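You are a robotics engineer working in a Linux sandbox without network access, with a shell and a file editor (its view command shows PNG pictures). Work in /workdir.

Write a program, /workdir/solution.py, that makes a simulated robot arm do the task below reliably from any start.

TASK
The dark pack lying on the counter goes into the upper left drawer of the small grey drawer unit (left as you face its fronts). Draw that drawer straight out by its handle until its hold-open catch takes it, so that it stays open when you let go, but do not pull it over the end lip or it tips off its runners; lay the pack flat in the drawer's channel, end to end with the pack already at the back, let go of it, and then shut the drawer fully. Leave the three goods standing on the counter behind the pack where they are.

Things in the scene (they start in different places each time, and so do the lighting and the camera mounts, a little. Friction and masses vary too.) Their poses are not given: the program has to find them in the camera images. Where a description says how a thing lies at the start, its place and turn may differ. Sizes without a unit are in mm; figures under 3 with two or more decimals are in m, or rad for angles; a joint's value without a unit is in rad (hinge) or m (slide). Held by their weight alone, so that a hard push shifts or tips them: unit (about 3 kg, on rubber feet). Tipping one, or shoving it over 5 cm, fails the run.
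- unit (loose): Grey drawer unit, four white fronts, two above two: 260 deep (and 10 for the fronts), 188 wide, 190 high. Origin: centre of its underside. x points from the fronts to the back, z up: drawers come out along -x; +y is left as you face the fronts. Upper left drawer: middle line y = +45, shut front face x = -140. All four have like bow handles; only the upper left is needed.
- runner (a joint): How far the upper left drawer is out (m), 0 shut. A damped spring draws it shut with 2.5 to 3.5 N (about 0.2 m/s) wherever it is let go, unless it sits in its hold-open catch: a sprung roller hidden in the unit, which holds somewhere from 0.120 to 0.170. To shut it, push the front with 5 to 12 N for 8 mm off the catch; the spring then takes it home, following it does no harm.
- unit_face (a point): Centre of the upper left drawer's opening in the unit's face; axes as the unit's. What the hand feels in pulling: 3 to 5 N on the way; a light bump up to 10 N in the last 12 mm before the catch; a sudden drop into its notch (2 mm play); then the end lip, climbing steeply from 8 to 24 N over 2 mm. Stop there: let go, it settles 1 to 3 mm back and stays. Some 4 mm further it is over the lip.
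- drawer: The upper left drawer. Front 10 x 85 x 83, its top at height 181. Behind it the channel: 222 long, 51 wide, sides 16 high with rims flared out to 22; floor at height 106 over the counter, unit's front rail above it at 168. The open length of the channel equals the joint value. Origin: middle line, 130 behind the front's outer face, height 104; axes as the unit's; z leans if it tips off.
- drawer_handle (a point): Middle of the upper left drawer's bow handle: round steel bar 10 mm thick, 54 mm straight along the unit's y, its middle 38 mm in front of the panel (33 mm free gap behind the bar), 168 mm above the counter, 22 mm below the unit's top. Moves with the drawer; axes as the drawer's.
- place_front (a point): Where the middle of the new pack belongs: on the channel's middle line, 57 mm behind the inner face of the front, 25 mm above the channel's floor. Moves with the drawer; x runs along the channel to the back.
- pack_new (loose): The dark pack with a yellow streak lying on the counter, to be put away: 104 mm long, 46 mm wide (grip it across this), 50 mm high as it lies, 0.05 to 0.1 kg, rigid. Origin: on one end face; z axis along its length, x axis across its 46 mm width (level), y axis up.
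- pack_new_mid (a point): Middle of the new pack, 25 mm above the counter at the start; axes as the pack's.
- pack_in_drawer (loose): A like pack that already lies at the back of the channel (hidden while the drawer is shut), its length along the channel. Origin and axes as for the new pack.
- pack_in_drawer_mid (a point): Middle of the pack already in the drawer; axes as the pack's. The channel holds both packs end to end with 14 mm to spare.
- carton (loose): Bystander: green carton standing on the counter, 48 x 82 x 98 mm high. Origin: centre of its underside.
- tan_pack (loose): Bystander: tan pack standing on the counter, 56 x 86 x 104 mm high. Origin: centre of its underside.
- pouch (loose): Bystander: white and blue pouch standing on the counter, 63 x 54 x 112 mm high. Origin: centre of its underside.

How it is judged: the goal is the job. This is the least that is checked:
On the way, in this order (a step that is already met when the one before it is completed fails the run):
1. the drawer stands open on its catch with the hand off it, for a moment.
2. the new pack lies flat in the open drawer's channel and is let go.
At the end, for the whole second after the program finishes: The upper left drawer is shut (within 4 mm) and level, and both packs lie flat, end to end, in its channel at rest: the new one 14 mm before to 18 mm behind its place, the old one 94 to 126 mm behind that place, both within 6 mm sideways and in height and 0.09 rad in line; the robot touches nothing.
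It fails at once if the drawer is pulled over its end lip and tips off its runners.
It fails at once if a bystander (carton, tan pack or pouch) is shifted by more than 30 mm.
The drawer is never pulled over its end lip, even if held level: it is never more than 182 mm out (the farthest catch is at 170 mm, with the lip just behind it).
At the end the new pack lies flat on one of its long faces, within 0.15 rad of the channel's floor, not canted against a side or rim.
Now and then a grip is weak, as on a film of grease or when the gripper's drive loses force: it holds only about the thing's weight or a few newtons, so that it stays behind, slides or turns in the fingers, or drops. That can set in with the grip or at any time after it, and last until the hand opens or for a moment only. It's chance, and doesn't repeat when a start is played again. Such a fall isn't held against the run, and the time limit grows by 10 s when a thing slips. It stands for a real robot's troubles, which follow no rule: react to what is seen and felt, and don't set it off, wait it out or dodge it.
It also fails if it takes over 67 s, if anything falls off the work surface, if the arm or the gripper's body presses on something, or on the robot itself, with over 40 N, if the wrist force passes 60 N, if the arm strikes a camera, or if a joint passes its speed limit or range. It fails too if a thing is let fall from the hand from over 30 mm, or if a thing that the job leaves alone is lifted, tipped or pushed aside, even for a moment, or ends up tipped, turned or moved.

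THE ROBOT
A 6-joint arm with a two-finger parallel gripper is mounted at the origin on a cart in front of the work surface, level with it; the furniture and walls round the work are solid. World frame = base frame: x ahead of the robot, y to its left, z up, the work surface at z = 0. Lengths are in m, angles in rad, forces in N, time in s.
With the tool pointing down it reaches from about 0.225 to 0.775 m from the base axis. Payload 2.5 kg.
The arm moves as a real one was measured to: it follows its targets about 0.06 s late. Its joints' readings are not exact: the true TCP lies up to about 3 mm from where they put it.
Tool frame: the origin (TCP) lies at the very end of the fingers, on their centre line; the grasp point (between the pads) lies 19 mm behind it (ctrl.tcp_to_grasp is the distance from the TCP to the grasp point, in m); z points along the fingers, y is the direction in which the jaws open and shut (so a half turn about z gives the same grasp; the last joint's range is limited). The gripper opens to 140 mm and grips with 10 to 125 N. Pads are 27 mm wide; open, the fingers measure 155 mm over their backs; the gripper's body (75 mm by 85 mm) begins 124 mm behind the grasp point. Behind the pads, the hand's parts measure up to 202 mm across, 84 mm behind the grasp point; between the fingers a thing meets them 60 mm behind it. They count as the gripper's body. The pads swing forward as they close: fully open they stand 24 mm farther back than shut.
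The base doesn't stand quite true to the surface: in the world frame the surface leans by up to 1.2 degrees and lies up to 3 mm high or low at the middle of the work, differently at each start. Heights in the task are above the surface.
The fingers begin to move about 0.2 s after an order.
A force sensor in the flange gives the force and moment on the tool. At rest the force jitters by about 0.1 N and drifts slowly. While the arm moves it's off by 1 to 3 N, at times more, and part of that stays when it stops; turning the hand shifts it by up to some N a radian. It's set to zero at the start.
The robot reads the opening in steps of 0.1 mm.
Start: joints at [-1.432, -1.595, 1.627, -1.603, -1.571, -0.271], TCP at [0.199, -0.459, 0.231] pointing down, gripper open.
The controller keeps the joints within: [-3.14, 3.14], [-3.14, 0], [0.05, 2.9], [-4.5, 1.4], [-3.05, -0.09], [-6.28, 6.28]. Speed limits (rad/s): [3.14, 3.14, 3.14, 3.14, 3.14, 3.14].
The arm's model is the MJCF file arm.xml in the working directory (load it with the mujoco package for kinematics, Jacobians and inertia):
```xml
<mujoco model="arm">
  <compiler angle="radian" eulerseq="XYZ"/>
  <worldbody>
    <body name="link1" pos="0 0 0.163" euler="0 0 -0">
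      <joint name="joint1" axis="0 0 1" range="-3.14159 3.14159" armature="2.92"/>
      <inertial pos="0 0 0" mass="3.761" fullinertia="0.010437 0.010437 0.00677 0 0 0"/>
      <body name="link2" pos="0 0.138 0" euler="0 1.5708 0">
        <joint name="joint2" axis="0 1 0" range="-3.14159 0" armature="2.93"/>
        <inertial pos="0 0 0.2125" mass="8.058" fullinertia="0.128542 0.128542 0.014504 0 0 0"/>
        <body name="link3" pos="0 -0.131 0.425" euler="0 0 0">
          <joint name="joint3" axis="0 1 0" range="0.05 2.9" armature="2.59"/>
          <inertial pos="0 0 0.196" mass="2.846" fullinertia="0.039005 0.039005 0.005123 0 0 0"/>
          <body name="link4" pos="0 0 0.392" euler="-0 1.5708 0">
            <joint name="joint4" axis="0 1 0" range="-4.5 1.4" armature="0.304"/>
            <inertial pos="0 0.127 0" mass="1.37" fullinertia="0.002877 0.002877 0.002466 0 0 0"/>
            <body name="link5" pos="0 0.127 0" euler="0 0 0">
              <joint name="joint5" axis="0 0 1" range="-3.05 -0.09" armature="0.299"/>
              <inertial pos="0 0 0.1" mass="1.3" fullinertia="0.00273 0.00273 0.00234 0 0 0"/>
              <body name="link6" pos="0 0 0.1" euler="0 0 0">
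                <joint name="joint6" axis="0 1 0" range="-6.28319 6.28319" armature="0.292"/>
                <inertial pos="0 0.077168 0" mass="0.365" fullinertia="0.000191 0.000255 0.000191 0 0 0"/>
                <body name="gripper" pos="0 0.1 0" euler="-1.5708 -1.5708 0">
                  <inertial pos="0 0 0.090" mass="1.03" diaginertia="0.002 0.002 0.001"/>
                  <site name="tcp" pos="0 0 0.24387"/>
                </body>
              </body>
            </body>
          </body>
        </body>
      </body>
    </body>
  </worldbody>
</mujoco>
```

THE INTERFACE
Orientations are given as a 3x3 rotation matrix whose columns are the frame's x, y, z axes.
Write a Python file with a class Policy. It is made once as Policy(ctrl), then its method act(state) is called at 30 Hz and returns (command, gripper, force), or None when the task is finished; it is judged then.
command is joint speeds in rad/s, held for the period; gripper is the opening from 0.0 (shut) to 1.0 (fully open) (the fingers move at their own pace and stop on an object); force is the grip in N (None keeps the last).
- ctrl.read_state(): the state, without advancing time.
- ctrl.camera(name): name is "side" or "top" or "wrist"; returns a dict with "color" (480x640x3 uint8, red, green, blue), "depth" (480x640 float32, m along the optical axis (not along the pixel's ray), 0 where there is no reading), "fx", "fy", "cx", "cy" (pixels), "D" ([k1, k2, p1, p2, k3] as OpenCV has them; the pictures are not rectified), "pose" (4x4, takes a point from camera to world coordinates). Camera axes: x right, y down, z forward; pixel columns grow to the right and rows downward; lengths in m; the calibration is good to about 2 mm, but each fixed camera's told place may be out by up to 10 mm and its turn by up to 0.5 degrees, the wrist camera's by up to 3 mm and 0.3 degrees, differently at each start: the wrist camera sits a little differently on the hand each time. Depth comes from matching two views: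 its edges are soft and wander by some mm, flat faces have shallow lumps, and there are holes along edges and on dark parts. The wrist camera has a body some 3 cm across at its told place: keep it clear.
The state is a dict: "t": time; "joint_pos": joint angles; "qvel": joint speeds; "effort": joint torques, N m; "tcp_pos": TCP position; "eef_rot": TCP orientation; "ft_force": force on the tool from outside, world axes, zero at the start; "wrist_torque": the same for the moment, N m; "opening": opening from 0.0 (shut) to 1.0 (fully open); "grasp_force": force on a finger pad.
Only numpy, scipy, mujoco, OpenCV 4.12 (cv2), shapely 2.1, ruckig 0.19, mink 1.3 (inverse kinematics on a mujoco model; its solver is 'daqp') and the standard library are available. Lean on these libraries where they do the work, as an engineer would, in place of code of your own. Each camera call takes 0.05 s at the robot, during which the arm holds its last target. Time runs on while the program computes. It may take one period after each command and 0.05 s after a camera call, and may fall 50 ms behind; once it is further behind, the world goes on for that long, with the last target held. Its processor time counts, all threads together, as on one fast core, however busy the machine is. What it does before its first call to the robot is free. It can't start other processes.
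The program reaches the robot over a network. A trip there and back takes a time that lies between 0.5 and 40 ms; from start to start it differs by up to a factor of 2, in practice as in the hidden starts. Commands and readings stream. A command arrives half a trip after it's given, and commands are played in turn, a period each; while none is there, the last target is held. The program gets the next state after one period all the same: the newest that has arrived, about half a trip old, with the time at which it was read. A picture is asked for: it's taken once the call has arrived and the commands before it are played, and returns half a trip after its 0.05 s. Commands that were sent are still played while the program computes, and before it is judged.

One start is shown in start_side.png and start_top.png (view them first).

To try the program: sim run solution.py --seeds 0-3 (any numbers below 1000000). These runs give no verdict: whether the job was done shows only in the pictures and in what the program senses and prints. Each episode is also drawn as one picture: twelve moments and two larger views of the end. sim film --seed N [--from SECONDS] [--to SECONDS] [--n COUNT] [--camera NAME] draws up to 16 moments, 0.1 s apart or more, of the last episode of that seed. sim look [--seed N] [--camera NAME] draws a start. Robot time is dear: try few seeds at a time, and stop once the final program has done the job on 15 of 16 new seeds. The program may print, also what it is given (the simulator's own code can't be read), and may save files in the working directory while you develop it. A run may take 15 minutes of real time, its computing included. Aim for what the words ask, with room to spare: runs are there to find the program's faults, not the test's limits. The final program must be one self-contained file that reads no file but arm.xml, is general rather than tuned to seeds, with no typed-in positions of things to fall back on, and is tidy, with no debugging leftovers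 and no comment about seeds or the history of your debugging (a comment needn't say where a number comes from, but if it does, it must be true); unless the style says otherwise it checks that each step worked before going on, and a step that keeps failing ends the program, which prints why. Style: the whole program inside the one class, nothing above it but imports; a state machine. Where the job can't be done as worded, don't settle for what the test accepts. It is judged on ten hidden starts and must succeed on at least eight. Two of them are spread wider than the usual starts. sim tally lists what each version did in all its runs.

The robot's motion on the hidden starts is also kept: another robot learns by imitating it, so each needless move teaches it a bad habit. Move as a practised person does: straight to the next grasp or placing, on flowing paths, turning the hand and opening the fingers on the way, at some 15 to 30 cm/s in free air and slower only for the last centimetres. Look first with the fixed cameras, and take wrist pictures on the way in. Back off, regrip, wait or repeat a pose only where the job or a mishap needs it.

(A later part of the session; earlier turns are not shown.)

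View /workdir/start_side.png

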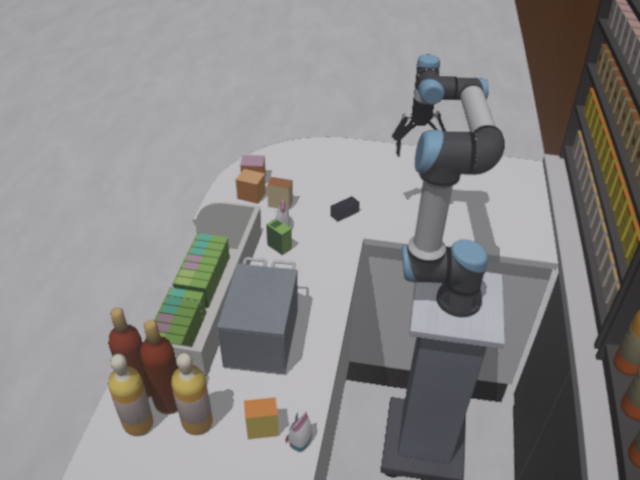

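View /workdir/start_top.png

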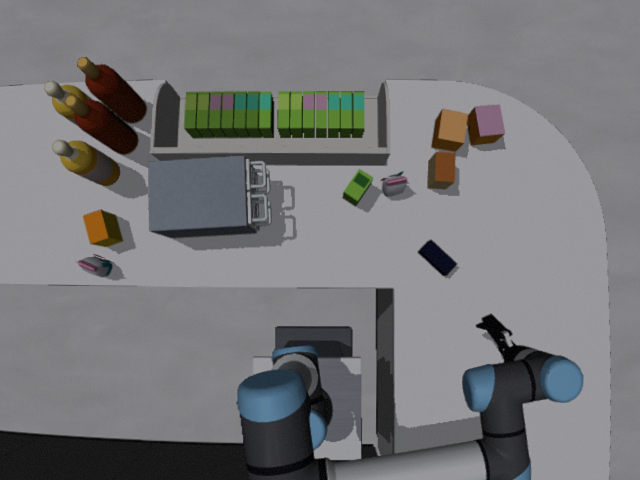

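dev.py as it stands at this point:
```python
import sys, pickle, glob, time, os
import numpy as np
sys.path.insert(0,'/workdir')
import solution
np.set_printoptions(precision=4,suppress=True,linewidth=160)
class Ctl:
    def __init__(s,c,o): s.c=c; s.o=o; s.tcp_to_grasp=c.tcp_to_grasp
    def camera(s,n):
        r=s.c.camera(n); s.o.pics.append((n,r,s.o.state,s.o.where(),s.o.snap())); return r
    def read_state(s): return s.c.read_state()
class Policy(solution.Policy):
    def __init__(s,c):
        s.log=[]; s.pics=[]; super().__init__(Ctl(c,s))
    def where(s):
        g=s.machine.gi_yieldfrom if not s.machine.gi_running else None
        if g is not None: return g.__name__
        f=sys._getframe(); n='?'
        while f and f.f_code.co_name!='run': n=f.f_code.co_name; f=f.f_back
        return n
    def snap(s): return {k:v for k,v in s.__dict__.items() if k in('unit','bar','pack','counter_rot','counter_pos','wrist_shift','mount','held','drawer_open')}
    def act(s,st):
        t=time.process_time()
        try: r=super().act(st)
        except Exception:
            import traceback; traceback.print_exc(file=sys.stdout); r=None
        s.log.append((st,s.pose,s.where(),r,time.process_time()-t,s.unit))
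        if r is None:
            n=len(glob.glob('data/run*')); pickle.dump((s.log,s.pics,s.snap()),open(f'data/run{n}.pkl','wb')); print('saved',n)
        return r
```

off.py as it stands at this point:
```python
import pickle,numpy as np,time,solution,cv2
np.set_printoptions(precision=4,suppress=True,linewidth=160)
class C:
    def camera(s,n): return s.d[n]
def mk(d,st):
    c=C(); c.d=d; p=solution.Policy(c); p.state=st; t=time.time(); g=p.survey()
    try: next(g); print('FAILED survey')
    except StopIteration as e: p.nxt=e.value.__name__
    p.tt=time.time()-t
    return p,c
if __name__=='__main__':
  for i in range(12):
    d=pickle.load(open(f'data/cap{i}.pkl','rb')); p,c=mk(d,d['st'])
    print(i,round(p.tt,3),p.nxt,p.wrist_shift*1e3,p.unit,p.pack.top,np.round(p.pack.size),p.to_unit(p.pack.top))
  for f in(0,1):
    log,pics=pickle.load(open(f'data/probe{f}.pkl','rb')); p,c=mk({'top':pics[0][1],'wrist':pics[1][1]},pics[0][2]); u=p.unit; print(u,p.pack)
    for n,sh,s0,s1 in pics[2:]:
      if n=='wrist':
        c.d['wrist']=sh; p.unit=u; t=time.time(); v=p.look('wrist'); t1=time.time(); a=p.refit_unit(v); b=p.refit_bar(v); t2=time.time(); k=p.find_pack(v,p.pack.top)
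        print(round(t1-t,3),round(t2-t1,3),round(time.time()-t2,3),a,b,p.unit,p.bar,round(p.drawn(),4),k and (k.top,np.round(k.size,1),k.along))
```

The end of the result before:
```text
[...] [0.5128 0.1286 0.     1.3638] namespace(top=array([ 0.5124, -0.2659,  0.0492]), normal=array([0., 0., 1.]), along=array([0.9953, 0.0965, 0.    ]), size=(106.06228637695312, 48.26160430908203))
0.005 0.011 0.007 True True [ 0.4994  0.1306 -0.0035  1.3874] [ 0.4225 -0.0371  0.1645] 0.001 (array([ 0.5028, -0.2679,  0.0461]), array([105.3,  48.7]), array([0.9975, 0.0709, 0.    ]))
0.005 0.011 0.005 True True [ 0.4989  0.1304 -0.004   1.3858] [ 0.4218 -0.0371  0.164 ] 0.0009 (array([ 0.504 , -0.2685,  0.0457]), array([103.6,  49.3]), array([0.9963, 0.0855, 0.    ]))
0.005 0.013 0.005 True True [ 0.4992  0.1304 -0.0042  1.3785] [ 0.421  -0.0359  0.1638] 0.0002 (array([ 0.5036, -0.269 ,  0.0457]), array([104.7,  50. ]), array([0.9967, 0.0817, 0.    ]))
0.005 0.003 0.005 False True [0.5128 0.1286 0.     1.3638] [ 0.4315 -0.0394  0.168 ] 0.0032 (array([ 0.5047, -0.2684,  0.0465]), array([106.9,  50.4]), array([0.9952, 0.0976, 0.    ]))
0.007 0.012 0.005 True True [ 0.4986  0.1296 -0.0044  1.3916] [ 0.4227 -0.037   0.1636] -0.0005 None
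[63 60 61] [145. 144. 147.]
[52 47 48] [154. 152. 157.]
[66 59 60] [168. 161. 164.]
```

```bash
cd /workdir; sim run dev.py --seeds 0-1; cat > pl.py <<'E'
import sys; from off import *
log,pics,snap=pickle.load(open(f'data/run{sys.argv[1]}.pkl','rb'))
p=solution.Policy(None); p.__dict__.update(snap)
step=int(sys.argv[3]) if len(sys.argv)>3 else 1
for st,pose,w,r,dt,u in log[::step]:
    if w in sys.argv[2].split(',') and r is not None:
        p.state=st; p.unit=u
        print(f"{st['t']:.3f} {w[:6]}",np.round(p.to_unit(pose[:3])*1e3,1),np.round(p.to_unit(p.tcp())*1e3,1),np.round(p.force()@p.spin(u[3]),1),round(p.gap()*1e3,1),round(st['grasp_force'],1))
E
python pl.py 0 pull_drawer,leave_handle
```

```text
seed 0: ran (40.14 s)
  peaks (forces smoothed over 0.04 s; joint_speed as a share of its limit): {'wrist_N': 14.65, 'joint_speed': 0.21}
  printed:
    numpy/_core/fromnumeric.py:3860: RuntimeWarning: Mean of empty slice.
      return _methods._mean(a, axis=axis, dtype=dtype,
    numpy/_core/_methods.py:144: RuntimeWarning: invalid value encountered in scalar divide
      ret = ret.dtype.type(ret / rcount)
     13.1 s  the catch did not take the drawer
     19.4 s  the catch did not take the drawer
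     25.7 s  the catch did not take the drawer
     32.0 s  the catch did not take the drawer
     38.3 s  the catch did not take the drawer
     38.3 s  giving up: step 'grip_handle' keeps failing
    saved 0
seed 1: ran (50.26 s, 0.05 s of it while the program computed)
  peaks (forces smoothed over 0.04 s; joint_speed as a share of its limit): {'wrist_N': 12.05, 'joint_speed': 0.21}
  printed:
    numpy/_core/fromnumeric.py:3860: RuntimeWarning: Mean of empty slice.
      return _methods._mean(a, axis=axis, dtype=dtype,
    numpy/_core/_methods.py:144: RuntimeWarning: invalid value encountered in scalar divide
      ret = ret.dtype.type(ret / rcount)
     13.6 s  the catch did not take the drawer
     22.2 s  the catch did not take the drawer
     31.0 s  the catch did not take the drawer
     39.7 s  the catch did not take the drawer
     48.4 s  the catch did not take the drawer
     48.4 s  giving up: step 'grip_handle' keeps failing
    saved 1
seed 0 drawn, picture: /workdir/pics/film_16_0.png
seed 1 drawn, picture: /workdir/pics/film_16_1.png
2 run
3.850 pull_d [-179.7   45.   153. ] [-179.2   45.   153. ] [-3.4  8.4  0.9] 7.8 31.0
3.883 pull_d [-180.6   45.   153. ] [-179.2   45.   153. ] [-3.2  8.2  0.8] 7.8 31.0
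3.917 pull_d [-181.9   45.   153. ] [-179.4   45.   153. ] [-0.9  8.  -0. ] 7.8 30.9
3.950 pull_d [-183.7   45.   153. ] [-179.7   45.   153. ] [ 2.3  7.8 -0.4] 7.8 30.9
3.983 pull_d [-185.9   45.   153. ] [-180.4   45.   153. ] [2.4 7.8 0.2] 7.8 30.9
4.017 pull_d [-188.6   45.   153. ] [-181.8   45.   153. ] [3.3 8.1 0.1] 7.8 30.9
4.050 pull_d [-191.7   45.   153. ] [-183.6   45.   153. ] [ 3.   7.5 -0.1] 7.8 30.9
4.083 pull_d [-195.2   45.   153. ] [-185.9   45.   153. ] [2.7 7.3 0.3] 7.8 31.0
4.117 pull_d [-199.2   45.   153. ] [-188.7   45.   153. ] [2.9 7.1 0.6] 7.8 31.0
4.150 pull_d [-203.2   45.   153. ] [-191.8   45.   153. ] [3.8 8.  0.7] 7.8 31.0
4.183 pull_d [-207.2   45.   153. ] [-195.5   45.   153. ] [3.  7.9 1.1] 7.8 31.1
4.217 pull_d [-211.2   45.   153. ] [-199.3   45.   153. ] [3.4 7.7 2.5] 7.8 31.1
4.250 pull_d [-215.2   45.   153. ] [-203.3   45.   153. ] [3.5 8.3 2.8] 7.8 31.2
4.283 pull_d [-219.2   45.   153. ] [-207.3   45.   153. ] [4.1 9.  2.4] 7.8 31.2
4.317 pull_d [-223.2   45.   153. ] [-211.3   45.   153. ] [4.5 9.3 3. ] 7.8 31.3
4.350 pull_d [-227.2   45.   153. ] [-215.3   45.   153.1] [3.5 9.2 2.8] 7.8 31.3
4.383 pull_d [-231.2   45.   153. ] [-219.3   45.   153.1] [ 4.6 10.6  3.4] 7.8 31.3
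4.417 pull_d [-235.2   45.   153. ] [-223.3   45.   153.1] [ 4.7 10.3  3.5] 7.8 31.3
4.450 pull_d [-239.2   45.   153. ] [-227.3   45.1  153.1] [4.6 9.2 2.3] 7.8 31.3
4.483 pull_d [-243.2   45.   153. ] [-231.3   45.1  153.1] [ 4.6 10.   2.5] 7.8 31.3
4.517 pull_d [-247.2   45.   153. ] [-235.3   45.1  153. ] [4.  9.8 2.2] 7.8 31.2
4.550 pull_d [-251.2   45.   153. ] [-239.3   45.1  153. ] [4.9 9.3 1.9] 7.8 31.2
4.583 pull_d [-255.2   45.   153. ] [-243.4   45.1  153. ] [3.7 9.5 2.2] 7.8 31.2
4.617 pull_d [-259.2   45.   153. ] [-247.4   45.1  153. ] [ 3.2 10.1  2.1] 7.8 31.2
4.650 pull_d [-263.2   45.   153. ] [-251.3   45.2  153. ] [3.8 9.4 1.7] 7.8 31.2
4.683 pull_d [-267.   45.  153.] [-255.4   45.2  152.9] [ 2.2 10.3  2.6] 7.8 31.2
4.717 pull_d [-270.2   45.   153. ] [-259.4   45.2  152.9] [ 3.  10.2  1.9] 7.8 31.2
4.750 pull_d [-272.8   45.   153. ] [-263.3   45.2  152.9] [ 1.7 10.2  2.3] 7.8 31.2
4.783 pull_d [-275.   45.  153.] [-266.8   45.2  152.9] [ 1.8 10.6  1.4] 7.8 31.2
4.817 pull_d [-276.9   45.   153. ] [-269.9   45.2  152.9] [ 2.  10.1  1.4] 7.8 31.2
4.850 pull_d [-278.4   45.   153. ] [-272.5   45.3  152.9] [ 1.3 10.   1.5] 7.8 31.2
4.883 pull_d [-279.6   45.   153. ] [-274.6   45.3  152.9] [ 1.8 10.2  2.2] 7.8 31.2
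4.917 pull_d [-280.7   45.   153. ] [-276.4   45.3  152.9] [ 2.4 10.   2.2] 7.8 31.2
4.950 pull_d [-281.6   45.   153. ] [-277.9   45.3  152.9] [ 2.3 10.3  1.8] 7.8 31.2
4.983 pull_d [-282.3   45.   153. ] [-279.1   45.3  152.9] [ 2.  10.2  2. ] 7.8 31.2
5.017 pull_d [-282.9   45.   153. ] [-280.2   45.3  152.9] [ 1.7 10.5  1.9] 7.8 31.2
5.050 pull_d [-283.4   45.   153. ] [-281.    45.3  152.9] [ 1.8 10.7  2.2] 7.8 31.2
5.083 pull_d [-283.9   45.   153. ] [-281.7   45.3  152.9] [ 1.9 10.5  1.9] 7.8 31.2
5.117 pull_d [-284.2   45.   153. ] [-282.3   45.3  152.9] [ 1.8 11.   2. ] 7.8 31.2
5.150 pull_d [-284.6   45.   153. ] [-282.8   45.3  152.9] [ 1.6 11.2  1.7] 7.8 31.2
5.183 pull_d [-284.9   45.   153. ] [-283.2   45.3  152.9] [ 1.6 10.6  2. ] 7.8 31.2
5.217 pull_d [-285.2   45.   153. ] [-283.6   45.3  152.9] [ 1.6 10.4  2.5] 7.8 31.2
5.250 pull_d [-285.6   45.1  153. ] [-283.9   45.3  152.9] [ 1.1 10.7  2.2] 7.8 31.2
5.283 pull_d [-285.9   45.1  153. ] [-284.3   45.3  152.9] [ 1.9 10.3  1.9] 7.8 31.2
5.317 pull_d [-286.2   45.1  153. ] [-284.6   45.3  152.9] [ 1.9 10.5  1.7] 7.8 31.2
5.350 pull_d [-286.6   45.1  153. ] [-284.9   45.3  152.9] [ 2.5 10.4  2.5] 7.8 31.2
5.383 pull_d [-286.9   45.1  153. ] [-285.2   45.3  152.9] [ 2.4 10.4  2.2] 7.8 31.2
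5.417 pull_d [-287.2   45.1  153. ] [-285.6   45.3  152.9] [ 2.2 10.6  1.7] 7.8 31.2
5.450 pull_d [-287.6   45.1  153. ] [-285.9   45.3  152.9] [ 1.9 10.6  2.2] 7.8 31.2
5.483 pull_d [-287.9   45.1  153. ] [-286.2   45.3  152.9] [ 1.9 10.5  2. ] 7.8 31.2
5.517 pull_d [-288.2   45.1  153. ] [-286.6   45.3  152.9] [ 1.5 10.7  2.2] 7.8 31.2
5.550 pull_d [-288.6   45.1  153. ] [-286.9   45.3  152.9] [ 2.  10.4  2.5] 7.8 31.2
5.583 pull_d [-288.9   45.1  153. ] [-287.2   45.3  152.9] [ 1.9 10.6  2. ] 7.8 31.2
5.617 pull_d [-289.2   45.1  153. ] [-287.6   45.3  152.9] [ 2.2 10.8  2.2] 7.8 31.2
5.650 pull_d [-289.6   45.1  153. ] [-287.9   45.3  152.9] [ 2.1 10.9  2.2] 7.8 31.2
5.683 pull_d [-289.9   45.1  153. ] [-288.2   45.3  152.9] [ 2.1 10.2  2.2] 7.8 31.2
5.717 pull_d [-290.2   45.1  153. ] [-288.6   45.3  152.9] [ 1.9 10.2  1.7] 7.8 31.2
5.750 pull_d [-290.6   45.1  153. ] [-288.9   45.4  152.9] [ 1.8 10.2  1.9] 7.8 31.2
5.783 pull_d [-290.9   45.1  153. ] [-289.2   45.3  152.9] [ 1.7 10.3  2. ] 7.8 31.2
5.817 pull_d [-291.2   45.1  153. ] [-289.6   45.4  152.9] [ 2.3 10.2  1.9] 7.8 31.2
5.850 pull_d [-291.6   45.1  153. ] [-289.9   45.4  152.9] [ 2.1 10.3  1.7] 7.8 31.2
5.883 pull_d [-291.9   45.1  153. ] [-290.2   45.3  152.9] [ 1.9 10.2  2.1] 7.8 31.2
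5.917 pull_d [-292.2   45.1  153. ] [-290.6   45.4  152.9] [ 2.  10.   1.9] 7.8 31.2
5.950 pull_d [-292.6   45.1  153. ] [-290.9   45.4  152.9] [1.9 9.9 1.8] 7.8 31.2
5.983 pull_d [-292.9   45.1  153. ] [-291.2   45.4  152.9] [ 2.  10.5  2. ] 7.8 31.2
6.017 pull_d [-293.2   45.1  153. ] [-291.6   45.4  152.9] [ 2.4 10.6  1.8] 7.8 31.2
6.050 pull_d [-293.6   45.1  153. ] [-291.9   45.4  152.9] [ 1.9 10.5  1.9] 7.8 31.2
6.083 pull_d [-293.9   45.1  153. ] [-292.2   45.4  152.9] [ 2.5 10.5  1.4] 7.8 31.2
6.117 pull_d [-294.2   45.1  153. ] [-292.6   45.4  152.9] [ 2.2 10.5  1.4] 7.8 31.2
6.150 pull_d [-294.6   45.1  153. ] [-292.9   45.4  152.9] [ 2.1 10.2  1.6] 7.8 31.2
6.183 pull_d [-294.9   45.1  153. ] [-293.2   45.4  152.9] [ 2.1 10.5  1.9] 7.8 31.2
6.217 pull_d [-295.2   45.1  153. ] [-293.6   45.4  152.9] [ 1.5 10.3  1.7] 7.8 31.2
6.250 pull_d [-295.6   45.1  153. ] [-293.9   45.4  152.9] [ 1.9 10.6  1.7] 7.8 31.2
6.283 pull_d [-295.9   45.1  153. ] [-294.2   45.4  152.9] [ 1.9 10.9  1.3] 7.8 31.2
6.317 pull_d [-296.2   45.1  153. ] [-294.6   45.4  152.9] [ 1.8 10.4  1.7] 7.8 31.2
6.350 pull_d [-296.6   45.1  153. ] [-294.9   45.4  152.9] [ 2.2 10.4  2. ] 7.8 31.2
6.383 pull_d [-296.9   45.1  153. ] [-295.3   45.4  152.9] [ 2.  10.3  1.6] 7.8 31.2
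6.417 pull_d [-297.2   45.1  153. ] [-295.6   45.4  152.9] [ 2.1 10.6  1.4] 7.8 31.2
6.450 pull_d [-297.6   45.1  153. ] [-295.9   45.4  152.9] [ 2.1 10.5  1.6] 7.8 31.2
6.483 pull_d [-297.9   45.1  153. ] [-296.3   45.4  152.9] [ 1.9 10.6  1.7] 7.8 31.2
6.517 pull_d [-298.3   45.2  153. ] [-296.6   45.4  152.9] [ 1.6 10.6  1.6] 7.8 31.2
6.550 pull_d [-298.6   45.2  153. ] [-296.9   45.4  152.9] [ 1.6 10.6  1.6] 7.8 31.2
6.583 pull_d [-298.9   45.2  153. ] [-297.3   45.4  152.9] [ 2.  10.4  1.8] 7.8 31.2
6.617 pull_d [-299.3   45.2  153. ] [-297.6   45.4  152.9] [ 2.3 10.6  1.7] 7.8 31.2
6.650 pull_d [-299.6   45.2  153. ] [-297.9   45.4  152.9] [ 1.9 10.3  1.4] 7.8 31.2
6.683 pull_d [-299.9   45.2  153. ] [-298.3   45.4  152.9] [2.1 9.9 1.6] 7.8 31.2
6.717 pull_d [-300.3   45.2  153. ] [-298.6   45.4  152.9] [ 1.9 10.4  1.6] 7.8 31.2
6.750 pull_d [-300.6   45.2  153. ] [-298.9   45.4  152.9] [ 2.3 10.3  1.9] 7.8 31.1
6.783 pull_d [-300.9   45.2  153. ] [-299.3   45.4  152.9] [ 2.  10.8  1.5] 7.8 31.1
6.817 pull_d [-301.3   45.2  153. ] [-299.6   45.4  152.9] [ 2.  10.4  1.2] 7.8 31.1
6.850 pull_d [-301.6   45.2  153. ] [-299.9   45.4  152.9] [ 2.  10.1  1.7] 7.8 31.1
6.883 pull_d [-301.9   45.2  153. ] [-300.3   45.4  152.9] [ 2.2 10.5  1.6] 7.8 31.1
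6.917 pull_d [-302.3   45.2  153. ] [-300.6   45.4  152.9] [ 1.9 10.9  1.7] 7.8 31.1
6.950 pull_d [-302.6   45.2  153. ] [-300.9   45.4  152.9] [ 2.1 10.7  1.9] 7.8 31.1
6.983 pull_d [-302.9   45.2  153. ] [-301.3   45.4  152.9] [ 2.1 10.6  1.7] 7.8 31.1
7.017 pull_d [-303.3   45.2  153. ] [-301.6   45.4  152.9] [ 1.9 10.6  1.4] 7.8 31.1
7.050 pull_d [-303.6   45.2  153. ] [-301.9   45.4  152.9] [ 1.5 10.3  1.6] 7.8 31.1
7.083 pull_d [-303.9   45.2  153. ] [-302.3   45.5  152.9] [ 2.  10.1  1.3] 7.8 31.1
7.117 pull_d [-304.3   45.2  153. ] [-302.6   45.5  152.9] [ 2.1 10.6  1.6] 7.8 31.1
7.150 pull_d [-304.6   45.2  153. ] [-302.9   45.5  152.9] [ 2.1 10.5  1.6] 7.8 31.1
7.183 pull_d [-304.9   45.2  153. ] [-303.3   45.5  152.9] [ 2.2 10.7  1.7] 7.8 31.1
7.217 pull_d [-305.3   45.2  153. ] [-303.6   45.5  152.9] [ 2.2 10.5  1.3] 7.8 31.1
7.250 pull_d [-305.6   45.2  153. ] [-303.9   45.5  152.9] [ 2.  10.4  0.9] 7.8 31.1
7.283 pull_d [-305.9   45.2  153. ] [-304.3   45.5  152.9] [2.2 9.9 1.3] 7.8 31.1
7.317 pull_d [-306.3   45.2  153. ] [-304.6   45.5  152.9] [ 1.8 10.1  1.3] 7.8 31.1
7.350 pull_d [-306.6   45.2  153. ] [-304.9   45.5  152.9] [2.1 9.9 1.7] 7.8 31.1
7.383 pull_d [-306.9   45.2  153. ] [-305.3   45.5  152.9] [ 1.6 10.   1.4] 7.8 31.1
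7.417 pull_d [-307.3   45.2  153. ] [-305.6   45.5  152.9] [ 1.7 10.6  1.1] 7.8 31.1
7.450 pull_d [-307.6   45.2  153. ] [-305.9   45.5  152.9] [ 1.8 10.   1.3] 7.8 31.1
7.483 pull_d [-307.9   45.2  153. ] [-306.3   45.5  152.9] [2.  9.9 1.1] 7.8 31.1
7.517 pull_d [-308.3   45.2  153. ] [-306.6   45.5  152.9] [1.9 9.9 1.2] 7.8 31.1
7.550 pull_d [-308.6   45.2  153. ] [-306.9   45.5  152.9] [ 2.1 10.   1.4] 7.8 31.1
7.583 pull_d [-308.9   45.2  153. ] [-307.3   45.5  152.9] [2.1 9.7 1.2] 7.8 31.1
7.617 pull_d [-309.3   45.2  153. ] [-307.6   45.5  152.9] [ 2.1 10.1  1.3] 7.8 31.1
7.650 pull_d [-309.6   45.2  153. ] [-307.9   45.5  152.9] [ 1.8 10.1  1.3] 7.8 31.1
7.683 pull_d [-309.9   45.2  153. ] [-308.3   45.5  152.9] [ 1.9 10.5  1.4] 7.8 31.1
7.717 pull_d [-310.3   45.2  153. ] [-308.6   45.5  152.9] [2.3 9.9 1.1] 7.8 31.1
7.750 pull_d [-310.6   45.2  153. ] [-308.9   45.5  152.9] [ 2.1 10.4  1. ] 7.8 31.1
7.783 pull_d [-310.9   45.2  153. ] [-309.3   45.5  152.9] [ 2.4 10.   0.6] 7.8 31.1
7.817 pull_d [-311.3   45.2  153. ] [-309.6   45.5  152.9] [ 2.3 10.1  1.1] 7.8 31.1
7.850 pull_d [-311.6   45.2  153. ] [-309.9   45.5  152.9] [ 1.9 10.   1.2] 7.8 31.1
7.883 pull_d [-311.9   45.2  153. ] [-310.3   45.5  152.8] [ 1.7 10.1  1.6] 7.8 31.1
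7.917 pull_d [-312.3   45.2  153. ] [-310.6   45.5  152.8] [ 2.7 10.4  1.4] 7.8 31.1
7.950 pull_d [-312.6   45.2  153. ] [-311.    45.5  152.9] [ 2.  10.2  1.2] 7.8 31.1
7.983 pull_d [-312.9   45.2  153. ] [-311.3   45.5  152.8] [ 1.6 10.3  1. ] 7.8 31.1
8.017 pull_d [-313.3   45.2  153. ] [-311.6   45.5  152.9] [ 1.5 10.3  1.4] 7.8 31.1
8.050 pull_d [-313.6   45.2  153. ] [-312.    45.5  152.9] [ 2.3 10.2  0.9] 7.8 31.1
8.083 pull_d [-313.9   45.2  153. ] [-312.3   45.5  152.8] [ 2.1 10.   1.2] 7.8 31.1
8.117 pull_d [-314.3   45.2  153. ] [-312.6   45.5  152.8] [ 2.  10.4  1.3] 7.8 31.1
8.150 pull_d [-314.6   45.2  153. ] [-312.9   45.5  152.8] [ 2.  10.4  1.3] 7.8 31.1
8.183 pull_d [-314.9   45.2  153. ] [-313.3   45.5  152.8] [ 1.8 10.2  1.2] 7.8 31.1
8.217 pull_d [-315.3   45.2  153. ] [-313.6   45.5  152.8] [ 1.8 10.6  1.5] 7.8 31.1
8.250 pull_d [-315.6   45.2  153. ] [-314.    45.5  152.8] [ 1.4 10.3  1.6] 7.8 31.1
8.283 pull_d [-315.9   45.2  153. ] [-314.3   45.5  152.8] [ 1.7 10.4  1.1] 7.8 31.1
8.317 pull_d [-316.3   45.2  153. ] [-314.6   45.5  152.8] [ 1.8 10.4  1.4] 7.8 31.1
8.350 pull_d [-316.6   45.2  153. ] [-315.    45.5  152.8] [ 1.2 10.6  1.8] 7.8 31.1
8.383 pull_d [-316.9   45.3  153. ] [-315.3   45.5  152.8] [ 1.7 10.7  1.4] 7.8 31.1
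8.417 pull_d [-317.3   45.3  153. ] [-315.6   45.5  152.8] [ 1.7 10.5  1.3] 7.8 31.1
8.450 pull_d [-317.6   45.3  153. ] [-316.    45.5  152.8] [ 1.8 10.5  1.6] 7.8 31.1
8.483 pull_d [-317.9   45.3  153. ] [-316.3   45.5  152.8] [ 1.6 10.2  1.4] 7.8 31.1
8.517 pull_d [-318.3   45.3  153. ] [-316.6   45.5  152.8] [ 1.8 10.5  0.9] 7.8 31.1
8.550 pull_d [-318.6   45.3  153. ] [-317.    45.5  152.8] [ 1.8 10.4  0.9] 7.8 31.1
8.583 pull_d [-318.9   45.3  153. ] [-317.3   45.5  152.8] [ 2.1 10.3  0.8] 7.8 31.1
8.617 pull_d [-319.3   45.3  153. ] [-317.6   45.5  152.8] [ 1.  10.3  0.9] 7.8 31.1
8.650 pull_d [-319.6   45.3  153. ] [-318.    45.5  152.8] [ 1.1 10.1  0.7] 7.8 31.1
8.683 pull_d [-319.9   45.3  153. ] [-318.3   45.6  152.8] [ 1.5 10.4  0.7] 7.8 31.1
8.717 pull_d [-320.3   45.3  153. ] [-318.6   45.6  152.8] [ 1.6 10.2  1.3] 7.8 31.1
8.750 pull_d [-320.6   45.3  153. ] [-319.    45.5  152.8] [ 1.8 10.1  0.8] 7.8 31.1
8.783 pull_d [-320.9   45.3  153. ] [-319.3   45.6  152.8] [2.  9.8 0.8] 7.8 31.1
8.817 pull_d [-321.3   45.3  153. ] [-319.6   45.5  152.8] [ 1.9 10.6  0.4] 7.8 31.1
8.850 pull_d [-321.6   45.3  153. ] [-320.    45.6  152.8] [ 1.9 10.4  0.7] 7.8 31.1
8.883 pull_d [-321.9   45.3  153. ] [-320.3   45.6  152.8] [ 1.8 10.4  0.7] 7.8 31.1
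8.917 pull_d [-322.3   45.3  153. ] [-320.6   45.6  152.8] [ 1.6 10.5  1.1] 7.8 31.1
8.950 pull_d [-322.6   45.3  153. ] [-321.    45.6  152.8] [ 1.4 11.   0.9] 7.8 31.1
8.983 pull_d [-322.9   45.3  153. ] [-321.3   45.6  152.8] [ 1.3 10.5  1.4] 7.8 31.1
< truncated lines 187-459 >
...1   45.1  153.7] [-4.1  7.7 -0.5] 32.0 0.0
25.292 leave_ [-354.2   45.   160.2] [-354.1   45.1  154.8] [-3.7  7.6 -0.3] 32.0 0.0
25.325 leave_ [-354.3   45.   163.3] [-354.1   45.1  156.3] [-3.6  8.4 -0.5] 32.0 0.0
25.358 leave_ [-354.3   45.   166.8] [-354.1   45.1  158.4] [-3.9  8.1 -0.6] 32.0 0.0
25.392 leave_ [-354.4   45.   170.7] [-354.2   45.1  161. ] [-3.9  7.9 -0.7] 32.0 0.0
25.425 leave_ [-354.4   45.   174.9] [-354.2   45.1  164.2] [-3.8  8.2 -1.5] 32.0 0.0
25.458 leave_ [-354.5   45.   179.3] [-354.3   45.1  167.8] [-3.6  8.6 -0.9] 32.0 0.0
25.492 leave_ [-354.5   45.   183.7] [-354.3   45.1  171.8] [-3.   7.  -0.2] 32.0 0.0
25.525 leave_ [-354.6   45.   188.2] [-354.4   45.   176. ] [-4.2  7.2 -0.9] 32.0 0.0
25.558 leave_ [-354.8   45.   192.6] [-354.5   45.   180.4] [-3.6  7.7 -0.8] 32.0 0.0
25.592 leave_ [-355.1   45.   196.9] [-354.6   45.   184.9] [-4.1  7.  -0.2] 32.0 0.0
25.625 leave_ [-355.6   45.   201.1] [-354.7   45.   189.3] [-4.4  8.3  0.2] 32.0 0.0
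25.658 leave_ [-356.5   45.   205. ] [-354.9   45.   193.8] [-2.9  8.5 -0.2] 32.0 0.0
29.292 pull_d [-336.8   45.   153. ] [-336.6   45.   153.1] [-4.7  8.1  1. ] 7.8 30.9
29.325 pull_d [-337.2   45.   153. ] [-336.6   45.   153.1] [-4.4  8.2  1.5] 7.8 30.9
29.358 pull_d [-337.5   45.   153. ] [-336.8   45.   153.1] [-3.3  8.3  1.1] 7.8 30.9
29.392 pull_d [-337.8   45.   153. ] [-336.9   45.   153. ] [-1.5  8.7  0.6] 7.8 30.9
29.425 pull_d [-338.2   45.   153. ] [-337.   45.  153.] [-0.6  8.6  1.3] 7.8 30.9
29.458 pull_d [-338.5   45.   153. ] [-337.3   45.   153. ] [-0.9  8.8  1.4] 7.8 31.0
29.492 pull_d [-338.8   45.   153. ] [-337.6   45.   153. ] [-1.7  8.7  1.6] 7.8 31.0
29.525 pull_d [-339.2   45.   153. ] [-338.1   45.   153. ] [-2.7  8.9  1.1] 7.8 31.0
29.558 pull_d [-339.5   45.   153. ] [-338.5   45.   153. ] [-2.3  8.6  0.7] 7.8 30.9
29.592 pull_d [-339.8   45.   153. ] [-338.7   45.   153. ] [-1.4  8.8  0.9] 7.8 30.9
29.625 pull_d [-340.2   45.   153. ] [-339.   45.  153.] [-0.2  8.2  0.3] 7.8 30.9
29.658 pull_d [-340.5   45.   153. ] [-339.2   45.   153. ] [0.3 7.8 0.4] 7.8 30.9
29.692 pull_d [-340.8   45.   153. ] [-339.4   45.   153. ] [1.2 7.5 0.2] 7.8 30.9
29.725 pull_d [-341.2   45.   153. ] [-339.6   45.   152.9] [ 1.9  7.5 -0. ] 7.8 30.9
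29.758 pull_d [-341.5   45.   153. ] [-339.9   45.   152.9] [2.2 7.7 0.4] 7.8 30.9
29.792 pull_d [-341.8   45.   153. ] [-340.2   45.   152.9] [ 2.2  8.  -0. ] 7.8 30.9
29.825 pull_d [-342.2   45.   153. ] [-340.5   45.   152.9] [2.2 7.6 0.5] 7.8 30.9
29.858 pull_d [-342.5   45.   153. ] [-340.9   45.   152.9] [2.1 7.4 0.3] 7.8 30.9
29.892 pull_d [-342.8   45.   153. ] [-341.2   45.   152.9] [1.9 7.7 0. ] 7.8 30.9
29.925 pull_d [-343.2   45.   153. ] [-341.5   45.   152.9] [ 1.9  7.6 -0.1] 7.8 30.9
29.958 pull_d [-343.5   45.   153. ] [-341.9   45.   152.9] [2.  7.6 0.2] 7.8 30.9
29.992 pull_d [-343.8   45.   153. ] [-342.2   45.   152.9] [ 3.1  7.8 -0.6] 7.8 30.8
30.025 pull_d [-344.2   45.   153. ] [-342.4   45.   152.8] [ 3.7  7.7 -0.9] 7.8 30.8
30.058 pull_d [-344.5   45.   153. ] [-342.6   45.1  152.7] [ 4.2  7.4 -1.4] 7.8 30.7
30.092 pull_d [-344.8   45.   153. ] [-342.8   45.1  152.7] [ 4.8  7.3 -2.2] 7.8 30.7
30.125 pull_d [-345.2   45.   153. ] [-343.    45.1  152.6] [ 6.   7.6 -2.5] 7.8 30.6
30.158 pull_d [-345.5   45.   153. ] [-343.2   45.1  152.5] [ 6.7  7.2 -3.2] 7.8 30.6
30.192 pull_d [-345.8   45.   153. ] [-343.4   45.2  152.4] [ 7.4  7.3 -3.7] 7.8 30.6
30.225 pull_d [-346.2   45.   152.9] [-343.6   45.2  152.4] [ 8.4  7.1 -4.5] 7.8 30.5
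30.258 pull_d [-346.5   45.   152.9] [-343.8   45.2  152.3] [ 9.6  7.2 -5.1] 7.8 30.5
30.292 pull_d [-346.8   45.   152.9] [-344.1   45.2  152.2] [ 9.3  6.4 -5. ] 7.8 30.5
30.325 pull_d [-347.2   45.   152.9] [-344.4   45.2  152.2] [ 8.9  6.2 -5.2] 7.8 30.5
30.358 pull_d [-347.5   45.   152.8] [-344.7   45.1  152.2] [ 8.9  5.9 -5.5] 7.8 30.5
30.392 pull_d [-347.8   45.   152.8] [-345.    45.1  152.2] [ 9.2  5.6 -5.5] 7.8 30.5
30.425 pull_d [-348.2   45.   152.8] [-345.3   45.1  152.1] [ 9.2  5.6 -5.4] 7.8 30.5
30.458 pull_d [-348.5   45.   152.8] [-345.6   45.1  152.1] [ 9.   5.6 -5.1] 7.8 30.5
30.492 pull_d [-348.8   45.   152.7] [-346.    45.1  152.1] [ 9.5  5.6 -4.9] 7.8 30.5
30.525 pull_d [-349.2   45.   152.7] [-346.3   45.1  152.1] [ 8.9  5.8 -5. ] 7.8 30.5
30.558 pull_d [-349.5   45.   152.7] [-346.6   45.1  152. ] [ 8.8  6.1 -5. ] 7.8 30.5
30.592 pull_d [-349.8   45.   152.7] [-347.    45.1  152. ] [ 9.3  5.6 -5.2] 7.8 30.5
30.625 pull_d [-350.2   45.   152.6] [-347.3   45.1  152. ] [ 8.7  6.2 -5.3] 7.8 30.5
30.658 pull_d [-350.5   45.   152.6] [-347.6   45.1  152. ] [ 8.9  5.7 -4.9] 7.8 30.5
30.692 pull_d [-350.8   45.   152.6] [-348.    45.1  151.9] [ 9.   6.1 -4.9] 7.8 30.5
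30.725 pull_d [-351.2   45.   152.6] [-348.3   45.1  151.9] [ 9.2  6.2 -5.1] 7.8 30.5
30.758 pull_d [-351.5   45.   152.6] [-348.6   45.1  151.9] [ 9.4  6.3 -4.7] 7.8 30.5
30.792 pull_d [-351.8   45.   152.5] [-349.    45.1  151.9] [ 9.5  6.2 -4.8] 7.8 30.5
30.825 pull_d [-352.2   45.   152.5] [-349.3   45.1  151.8] [ 9.2  5.9 -4.8] 7.8 30.5
30.858 pull_d [-352.5   45.   152.5] [-349.6   45.1  151.8] [ 9.3  6.2 -4.9] 7.8 30.5
30.892 pull_d [-352.8   45.   152.5] [-350.    45.1  151.8] [ 9.   6.4 -4.7] 7.8 30.6
30.925 pull_d [-353.2   45.   152.4] [-350.3   45.1  151.8] [ 9.   6.2 -4.7] 7.8 30.6
30.958 pull_d [-353.5   45.   152.4] [-350.6   45.1  151.7] [ 8.8  6.4 -4.5] 7.8 30.6
30.992 pull_d [-353.8   45.   152.4] [-351.    45.1  151.7] [ 9.1  6.1 -4.7] 7.8 30.6
31.025 pull_d [-354.2   45.   152.4] [-351.3   45.1  151.7] [ 9.   5.9 -5.4] 7.8 30.6
31.058 leave_ [-354.2   45.   152.4] [-351.6   45.1  151.7] [ 9.   6.2 -5. ] 7.8 30.6
31.092 leave_ [-354.2   45.   152.4] [-351.9   45.1  151.6] [ 8.7  6.1 -5.4] 7.8 30.6
31.125 leave_ [-354.2   45.   152.4] [-352.2   45.1  151.6] [ 8.3  6.3 -4.8] 7.8 30.6
31.158 leave_ [-354.2   45.   152.4] [-352.3   45.1  151.6] [ 9.2  6.2 -5.1] 7.8 30.6
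31.192 leave_ [-354.2   45.   152.4] [-352.2   45.1  151.6] [ 8.9  6.  -5.1] 7.8 30.6
31.225 leave_ [-354.2   45.   152.4] [-352.2   45.1  151.6] [ 9.   6.1 -4.7] 7.8 30.6
31.258 leave_ [-354.2   45.   152.4] [-352.2   45.1  151.6] [ 8.9  6.2 -4.9] 7.8 30.6
31.292 leave_ [-354.2   45.   152.4] [-352.6   45.1  151.7] [-2.6  7.3 -1.2] 13.8 1.0
31.325 leave_ [-354.2   45.   152.4] [-353.6   45.   152.1] [-4.1  7.9  0.6] 21.9 0.3
31.358 leave_ [-354.2   45.   152.4] [-353.9   45.   152.3] [-3.8  8.   0.6] 29.9 0.0
31.392 leave_ [-354.2   45.   152.5] [-354.1   45.   152.4] [-3.7  8.1  0.5] 31.8 0.0
31.425 leave_ [-354.2   45.   152.8] [-354.1   45.   152.4] [-3.9  7.9  0.2] 32.0 0.0
31.458 leave_ [-354.2   45.   153.3] [-354.1   45.   152.4] [-3.5  8.2  0.2] 32.0 0.0
31.492 leave_ [-354.2   45.   154.3] [-354.1   45.   152.6] [-3.7  8.1  0.2] 32.0 0.0
31.525 leave_ [-354.2   45.   155.7] [-354.1   45.   153. ] [-3.6  7.9 -0.3] 32.0 0.0
31.558 leave_ [-354.2   45.   157.7] [-354.1   45.1  153.6] [-3.7  8.  -0.2] 32.0 0.0
31.592 leave_ [-354.2   45.   160.2] [-354.1   45.1  154.7] [-3.7  8.1 -0.4] 32.0 0.0
31.625 leave_ [-354.3   45.   163.2] [-354.1   45.1  156.3] [-3.5  8.3 -0. ] 32.0 0.0
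31.658 leave_ [-354.3   45.   166.8] [-354.1   45.1  158.4] [-3.3  7.6 -0.9] 32.0 0.0
31.692 leave_ [-354.4   45.   170.7] [-354.2   45.1  161. ] [-3.   8.5 -0.9] 32.0 0.0
31.725 leave_ [-354.4   45.   174.9] [-354.2   45.1  164.2] [-3.6  8.5 -0.3] 32.0 0.0
31.758 leave_ [-354.5   45.   179.2] [-354.3   45.1  167.8] [-2.8  8.4 -0.1] 32.0 0.0
31.792 leave_ [-354.5   45.   183.7] [-354.3   45.1  171.8] [-3.1  7.6 -0.5] 32.0 0.0
31.825 leave_ [-354.6   45.   188.1] [-354.4   45.   176. ] [-2.8  7.1 -0.5] 32.0 0.0
31.858 leave_ [-354.8   45.   192.6] [-354.5   45.   180.4] [-3.2  8.3 -0. ] 32.0 0.0
31.892 leave_ [-355.1   45.   196.9] [-354.6   45.   184.9] [-3.6  8.3 -0. ] 32.0 0.0
31.925 leave_ [-355.6   45.   201.1] [-354.7   45.   189.3] [-3.5  8.6 -0.7] 32.0 0.0
31.958 leave_ [-356.5   45.   205. ] [-354.9   45.   193.7] [-3.1  8.6 -0.2] 32.0 0.0
35.592 pull_d [-336.7   45.   153. ] [-336.5   45.   153.1] [-4.5  8.6  1.3] 7.8 30.9
35.625 pull_d [-337.1   45.   153. ] [-336.5   45.   153.1] [-4.1  8.2  1.7] 7.8 30.9
35.658 pull_d [-337.4   45.   153. ] [-336.6   45.   153.1] [-2.8  8.3  1.2] 7.8 30.9
35.692 pull_d [-337.7   45.   153. ] [-336.7   45.   153. ] [-1.5  8.3  1.4] 7.8 30.9
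35.725 pull_d [-338.1   45.   153. ] [-336.8   45.   153. ] [0.  8.2 1.5] 7.8 30.9
35.758 pull_d [-338.4   45.   153. ] [-337.1   45.   153. ] [-0.5  8.2  1.6] 7.8 31.0
35.792 pull_d [-338.7   45.   153. ] [-337.5   45.   153. ] [-1.2  8.8  1.8] 7.8 31.0
35.825 pull_d [-339.1   45.   153. ] [-337.9   45.   153. ] [-2.3  9.   1.4] 7.8 31.0
35.858 pull_d [-339.4   45.   153. ] [-338.3   45.   153. ] [-3.   9.   1.4] 7.8 30.9
35.892 pull_d [-339.7   45.   153. ] [-338.7   45.   153. ] [-2.   8.4  1.3] 7.8 30.9
35.925 pull_d [-340.1   45.   153. ] [-338.9   45.   153. ] [-1.2  8.4  1.2] 7.8 30.9
35.958 pull_d [-340.4   45.   153. ] [-339.1   45.   153. ] [0.1 8.1 1.2] 7.8 30.9
35.992 pull_d [-340.7   45.   153. ] [-339.3   45.   152.9] [0.8 8.  1.3] 7.8 30.9
36.025 pull_d [-341.1   45.   153. ] [-339.6   45.   152.9] [0.9 7.8 1.3] 7.8 30.9
36.058 pull_d [-341.4   45.   153. ] [-339.8   45.   152.9] [1.7 7.5 0.6] 7.8 30.9
36.092 pull_d [-341.7   45.   153. ] [-340.1   45.   152.9] [1.8 7.6 0.6] 7.8 30.9
36.125 pull_d [-342.1   45.   153. ] [-340.4   45.   152.9] [1.4 7.5 0.6] 7.8 30.9
36.158 pull_d [-342.4   45.   153. ] [-340.8   45.   152.9] [1.7 7.8 0.4] 7.8 30.9
36.192 pull_d [-342.7   45.   153. ] [-341.1   45.   152.9] [1.8 7.7 0.6] 7.8 30.9
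36.225 pull_d [-343.1   45.   153. ] [-341.4   45.   152.9] [1.8 7.4 0.3] 7.8 30.9
36.258 pull_d [-343.4   45.   153. ] [-341.8   45.   152.9] [ 1.6  8.1 -0.1] 7.8 30.9
36.292 pull_d [-343.7   45.   153. ] [-342.1   45.   152.9] [ 1.9  7.7 -0.1] 7.8 30.9
36.325 pull_d [-344.1   45.   153. ] [-342.3   45.   152.8] [ 2.8  7.7 -1. ] 7.8 30.8
36.358 pull_d [-344.4   45.   153. ] [-342.5   45.   152.7] [ 3.8  7.9 -1.7] 7.8 30.7
36.392 pull_d [-344.7   45.   153. ] [-342.8   45.1  152.7] [ 4.5  7.6 -2.1] 7.8 30.7
36.425 pull_d [-345.1   45.   153. ] [-343.    45.1  152.6] [ 5.3  8.  -2.7] 7.8 30.7
36.458 pull_d [-345.4   45.   153. ] [-343.2   45.1  152.6] [ 6.   7.6 -3. ] 7.8 30.6
36.492 pull_d [-345.7   45.   153. ] [-343.4   45.1  152.5] [ 6.8  7.8 -3.9] 7.8 30.6
36.525 pull_d [-346.1   45.   153. ] [-343.6   45.2  152.4] [ 7.8  7.2 -4.3] 7.8 30.6
36.558 pull_d [-346.4   45.   152.9] [-343.8   45.2  152.3] [ 8.6  6.9 -4.9] 7.8 30.5
36.592 pull_d [-346.7   45.   152.9] [-344.    45.2  152.2] [ 9.3  6.9 -4.6] 7.8 30.5
36.625 pull_d [-347.1   45.   152.9] [-344.3   45.2  152.2] [ 8.9  6.9 -5.4] 7.8 30.5
36.658 pull_d [-347.4   45.   152.9] [-344.6   45.1  152.2] [ 9.   6.5 -5.2] 7.8 30.5
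36.692 pull_d [-347.7   45.   152.8] [-344.9   45.1  152.1] [ 9.8  6.1 -5.5] 7.8 30.5
36.725 pull_d [-348.1   45.   152.8] [-345.2   45.1  152.1] [ 9.1  6.2 -5.4] 7.8 30.5
36.758 pull_d [-348.4   45.   152.8] [-345.5   45.1  152.1] [ 9.1  6.1 -5.1] 7.8 30.5
36.792 pull_d [-348.7   45.   152.8] [-345.9   45.1  152.1] [ 9.3  6.  -5.2] 7.8 30.5
36.825 pull_d [-349.1   45.   152.7] [-346.2   45.1  152.1] [ 9.4  5.7 -4.8] 7.8 30.5
36.858 pull_d [-349.4   45.   152.7] [-346.5   45.1  152. ] [ 8.9  6.1 -4.8] 7.8 30.5
36.892 pull_d [-349.7   45.   152.7] [-346.9   45.1  152. ] [ 9.2  5.8 -5. ] 7.8 30.5
36.925 pull_d [-350.1   45.   152.7] [-347.2   45.1  152. ] [ 9.4  5.7 -5.2] 7.8 30.5
36.958 pull_d [-350.4   45.   152.7] [-347.5   45.1  152. ] [ 9.5  5.8 -4.8] 7.8 30.5
36.992 pull_d [-350.7   45.   152.6] [-347.9   45.1  151.9] [ 9.3  5.7 -5.2] 7.8 30.5
37.025 pull_d [-351.1   45.   152.6] [-348.2   45.1  151.9] [ 9.4  5.7 -5.4] 7.8 30.5
37.058 pull_d [-351.4   45.   152.6] [-348.5   45.1  151.9] [ 9.2  5.7 -5.4] 7.8 30.5
37.092 pull_d [-351.7   45.   152.6] [-348.9   45.1  151.9] [ 9.2  5.9 -5. ] 7.8 30.5
37.125 pull_d [-352.    45.   152.5] [-349.2   45.1  151.8] [ 9.   6.1 -4.8] 7.8 30.5
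37.158 pull_d [-352.4   45.   152.5] [-349.5   45.1  151.8] [ 9.2  6.2 -4.8] 7.8 30.5
37.192 pull_d [-352.7   45.   152.5] [-349.8   45.1  151.8] [ 8.8  5.7 -4.9] 7.8 30.5
37.225 pull_d [-353.    45.   152.5] [-350.2   45.1  151.8] [ 8.7  6.  -4.9] 7.8 30.6
37.258 pull_d [-353.4   45.   152.5] [-350.5   45.1  151.8] [ 8.9  6.  -4.5] 7.8 30.6
37.292 pull_d [-353.7   45.   152.4] [-350.8   45.1  151.7] [ 8.9  6.1 -5. ] 7.8 30.6
37.325 pull_d [-354.    45.   152.4] [-351.2   45.1  151.7] [ 8.7  5.9 -5.1] 7.8 30.6
37.358 leave_ [-354.    45.   152.4] [-351.5   45.1  151.7] [ 9.1  5.8 -5. ] 7.8 30.6
37.392 leave_ [-354.    45.   152.4] [-351.8   45.1  151.7] [ 8.2  6.1 -5.2] 7.8 30.6
37.425 leave_ [-354.    45.   152.4] [-352.1   45.1  151.7] [ 8.3  5.8 -4.8] 7.8 30.6
37.458 leave_ [-354.    45.   152.4] [-352.1   45.1  151.7] [ 8.6  5.9 -4.7] 7.8 30.6
37.492 leave_ [-354.    45.   152.4] [-352.1   45.1  151.6] [ 8.5  6.1 -5. ] 7.8 30.6
37.525 leave_ [-354.    45.   152.4] [-352.1   45.1  151.6] [ 8.7  6.  -4.8] 7.8 30.6
37.558 leave_ [-354.    45.   152.4] [-352.1   45.1  151.7] [ 9.   6.  -4.8] 7.8 30.6
37.592 leave_ [-354.    45.   152.4] [-352.5   45.1  151.7] [-3.5  6.5 -0.8] 13.8 1.0
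37.625 leave_ [-354.    45.   152.4] [-353.5   45.   152.1] [-4.8  8.2  0.2] 21.9 0.3
37.658 leave_ [-354.    45.   152.4] [-353.8   44.9  152.3] [-4.4  8.1  0.5] 29.9 0.0
37.692 leave_ [-354.1   45.   152.5] [-354.    44.9  152.4] [-3.9  8.1  0.3] 31.8 0.0
37.725 leave_ [-354.1   45.   152.8] [-354.    45.   152.4] [-4.   8.   0.3] 32.0 0.0
37.758 leave_ [-354.1   45.   153.4] [-354.    45.   152.5] [-3.9  8.1  0.2] 32.0 0.0
37.792 leave_ [-354.1   45.   154.3] [-354.    45.   152.6] [-3.8  8.2  0.2] 32.0 0.0
37.825 leave_ [-354.1   45.   155.7] [-354.   45.  153.] [-3.5  8.  -0.5] 32.0 0.0
37.858 leave_ [-354.1   45.   157.7] [-354.    45.1  153.7] [-3.9  8.5 -0.1] 32.0 0.0
37.892 leave_ [-354.1   45.   160.2] [-354.    45.1  154.7] [-3.9  7.9  0.1] 32.0 0.0
37.925 leave_ [-354.2   45.   163.3] [-354.    45.1  156.3] [-4.2  7.7 -0.6] 32.0 0.0
37.958 leave_ [-354.2   45.   166.8] [-354.    45.1  158.4] [-3.9  7.3 -0.5] 32.0 0.0
37.992 leave_ [-354.3   45.   170.7] [-354.1   45.1  161. ] [-3.3  7.7 -0.9] 32.0 0.0
38.025 leave_ [-354.3   45.   174.9] [-354.1   45.1  164.2] [-3.3  8.9 -0. ] 32.0 0.0
38.058 leave_ [-354.4   45.   179.3] [-354.2   45.1  167.8] [-3.3  8.2 -0.9] 32.0 0.0
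38.092 leave_ [-354.4   45.   183.7] [-354.2   45.1  171.8] [-4.   7.6  0.9] 32.0 0.0
38.125 leave_ [-354.5   45.   188.2] [-354.3   45.   176. ] [-4.7  8.2  1. ] 32.0 0.0
38.158 leave_ [-354.7   45.   192.6] [-354.4   45.   180.4] [-3.8  8.8  0.3] 32.0 0.0
38.192 leave_ [-355.    45.   196.9] [-354.5   45.   184.9] [-4.   7.8  0.8] 32.0 0.0
38.225 leave_ [-355.5   45.   201.1] [-354.6   45.   189.4] [-4.   8.9  0.6] 32.0 0.0
38.258 leave_ [-356.4   45.   205. ] [-354.8   45.   193.8] [-3.1  8.6  0. ] 32.0 0.0
```

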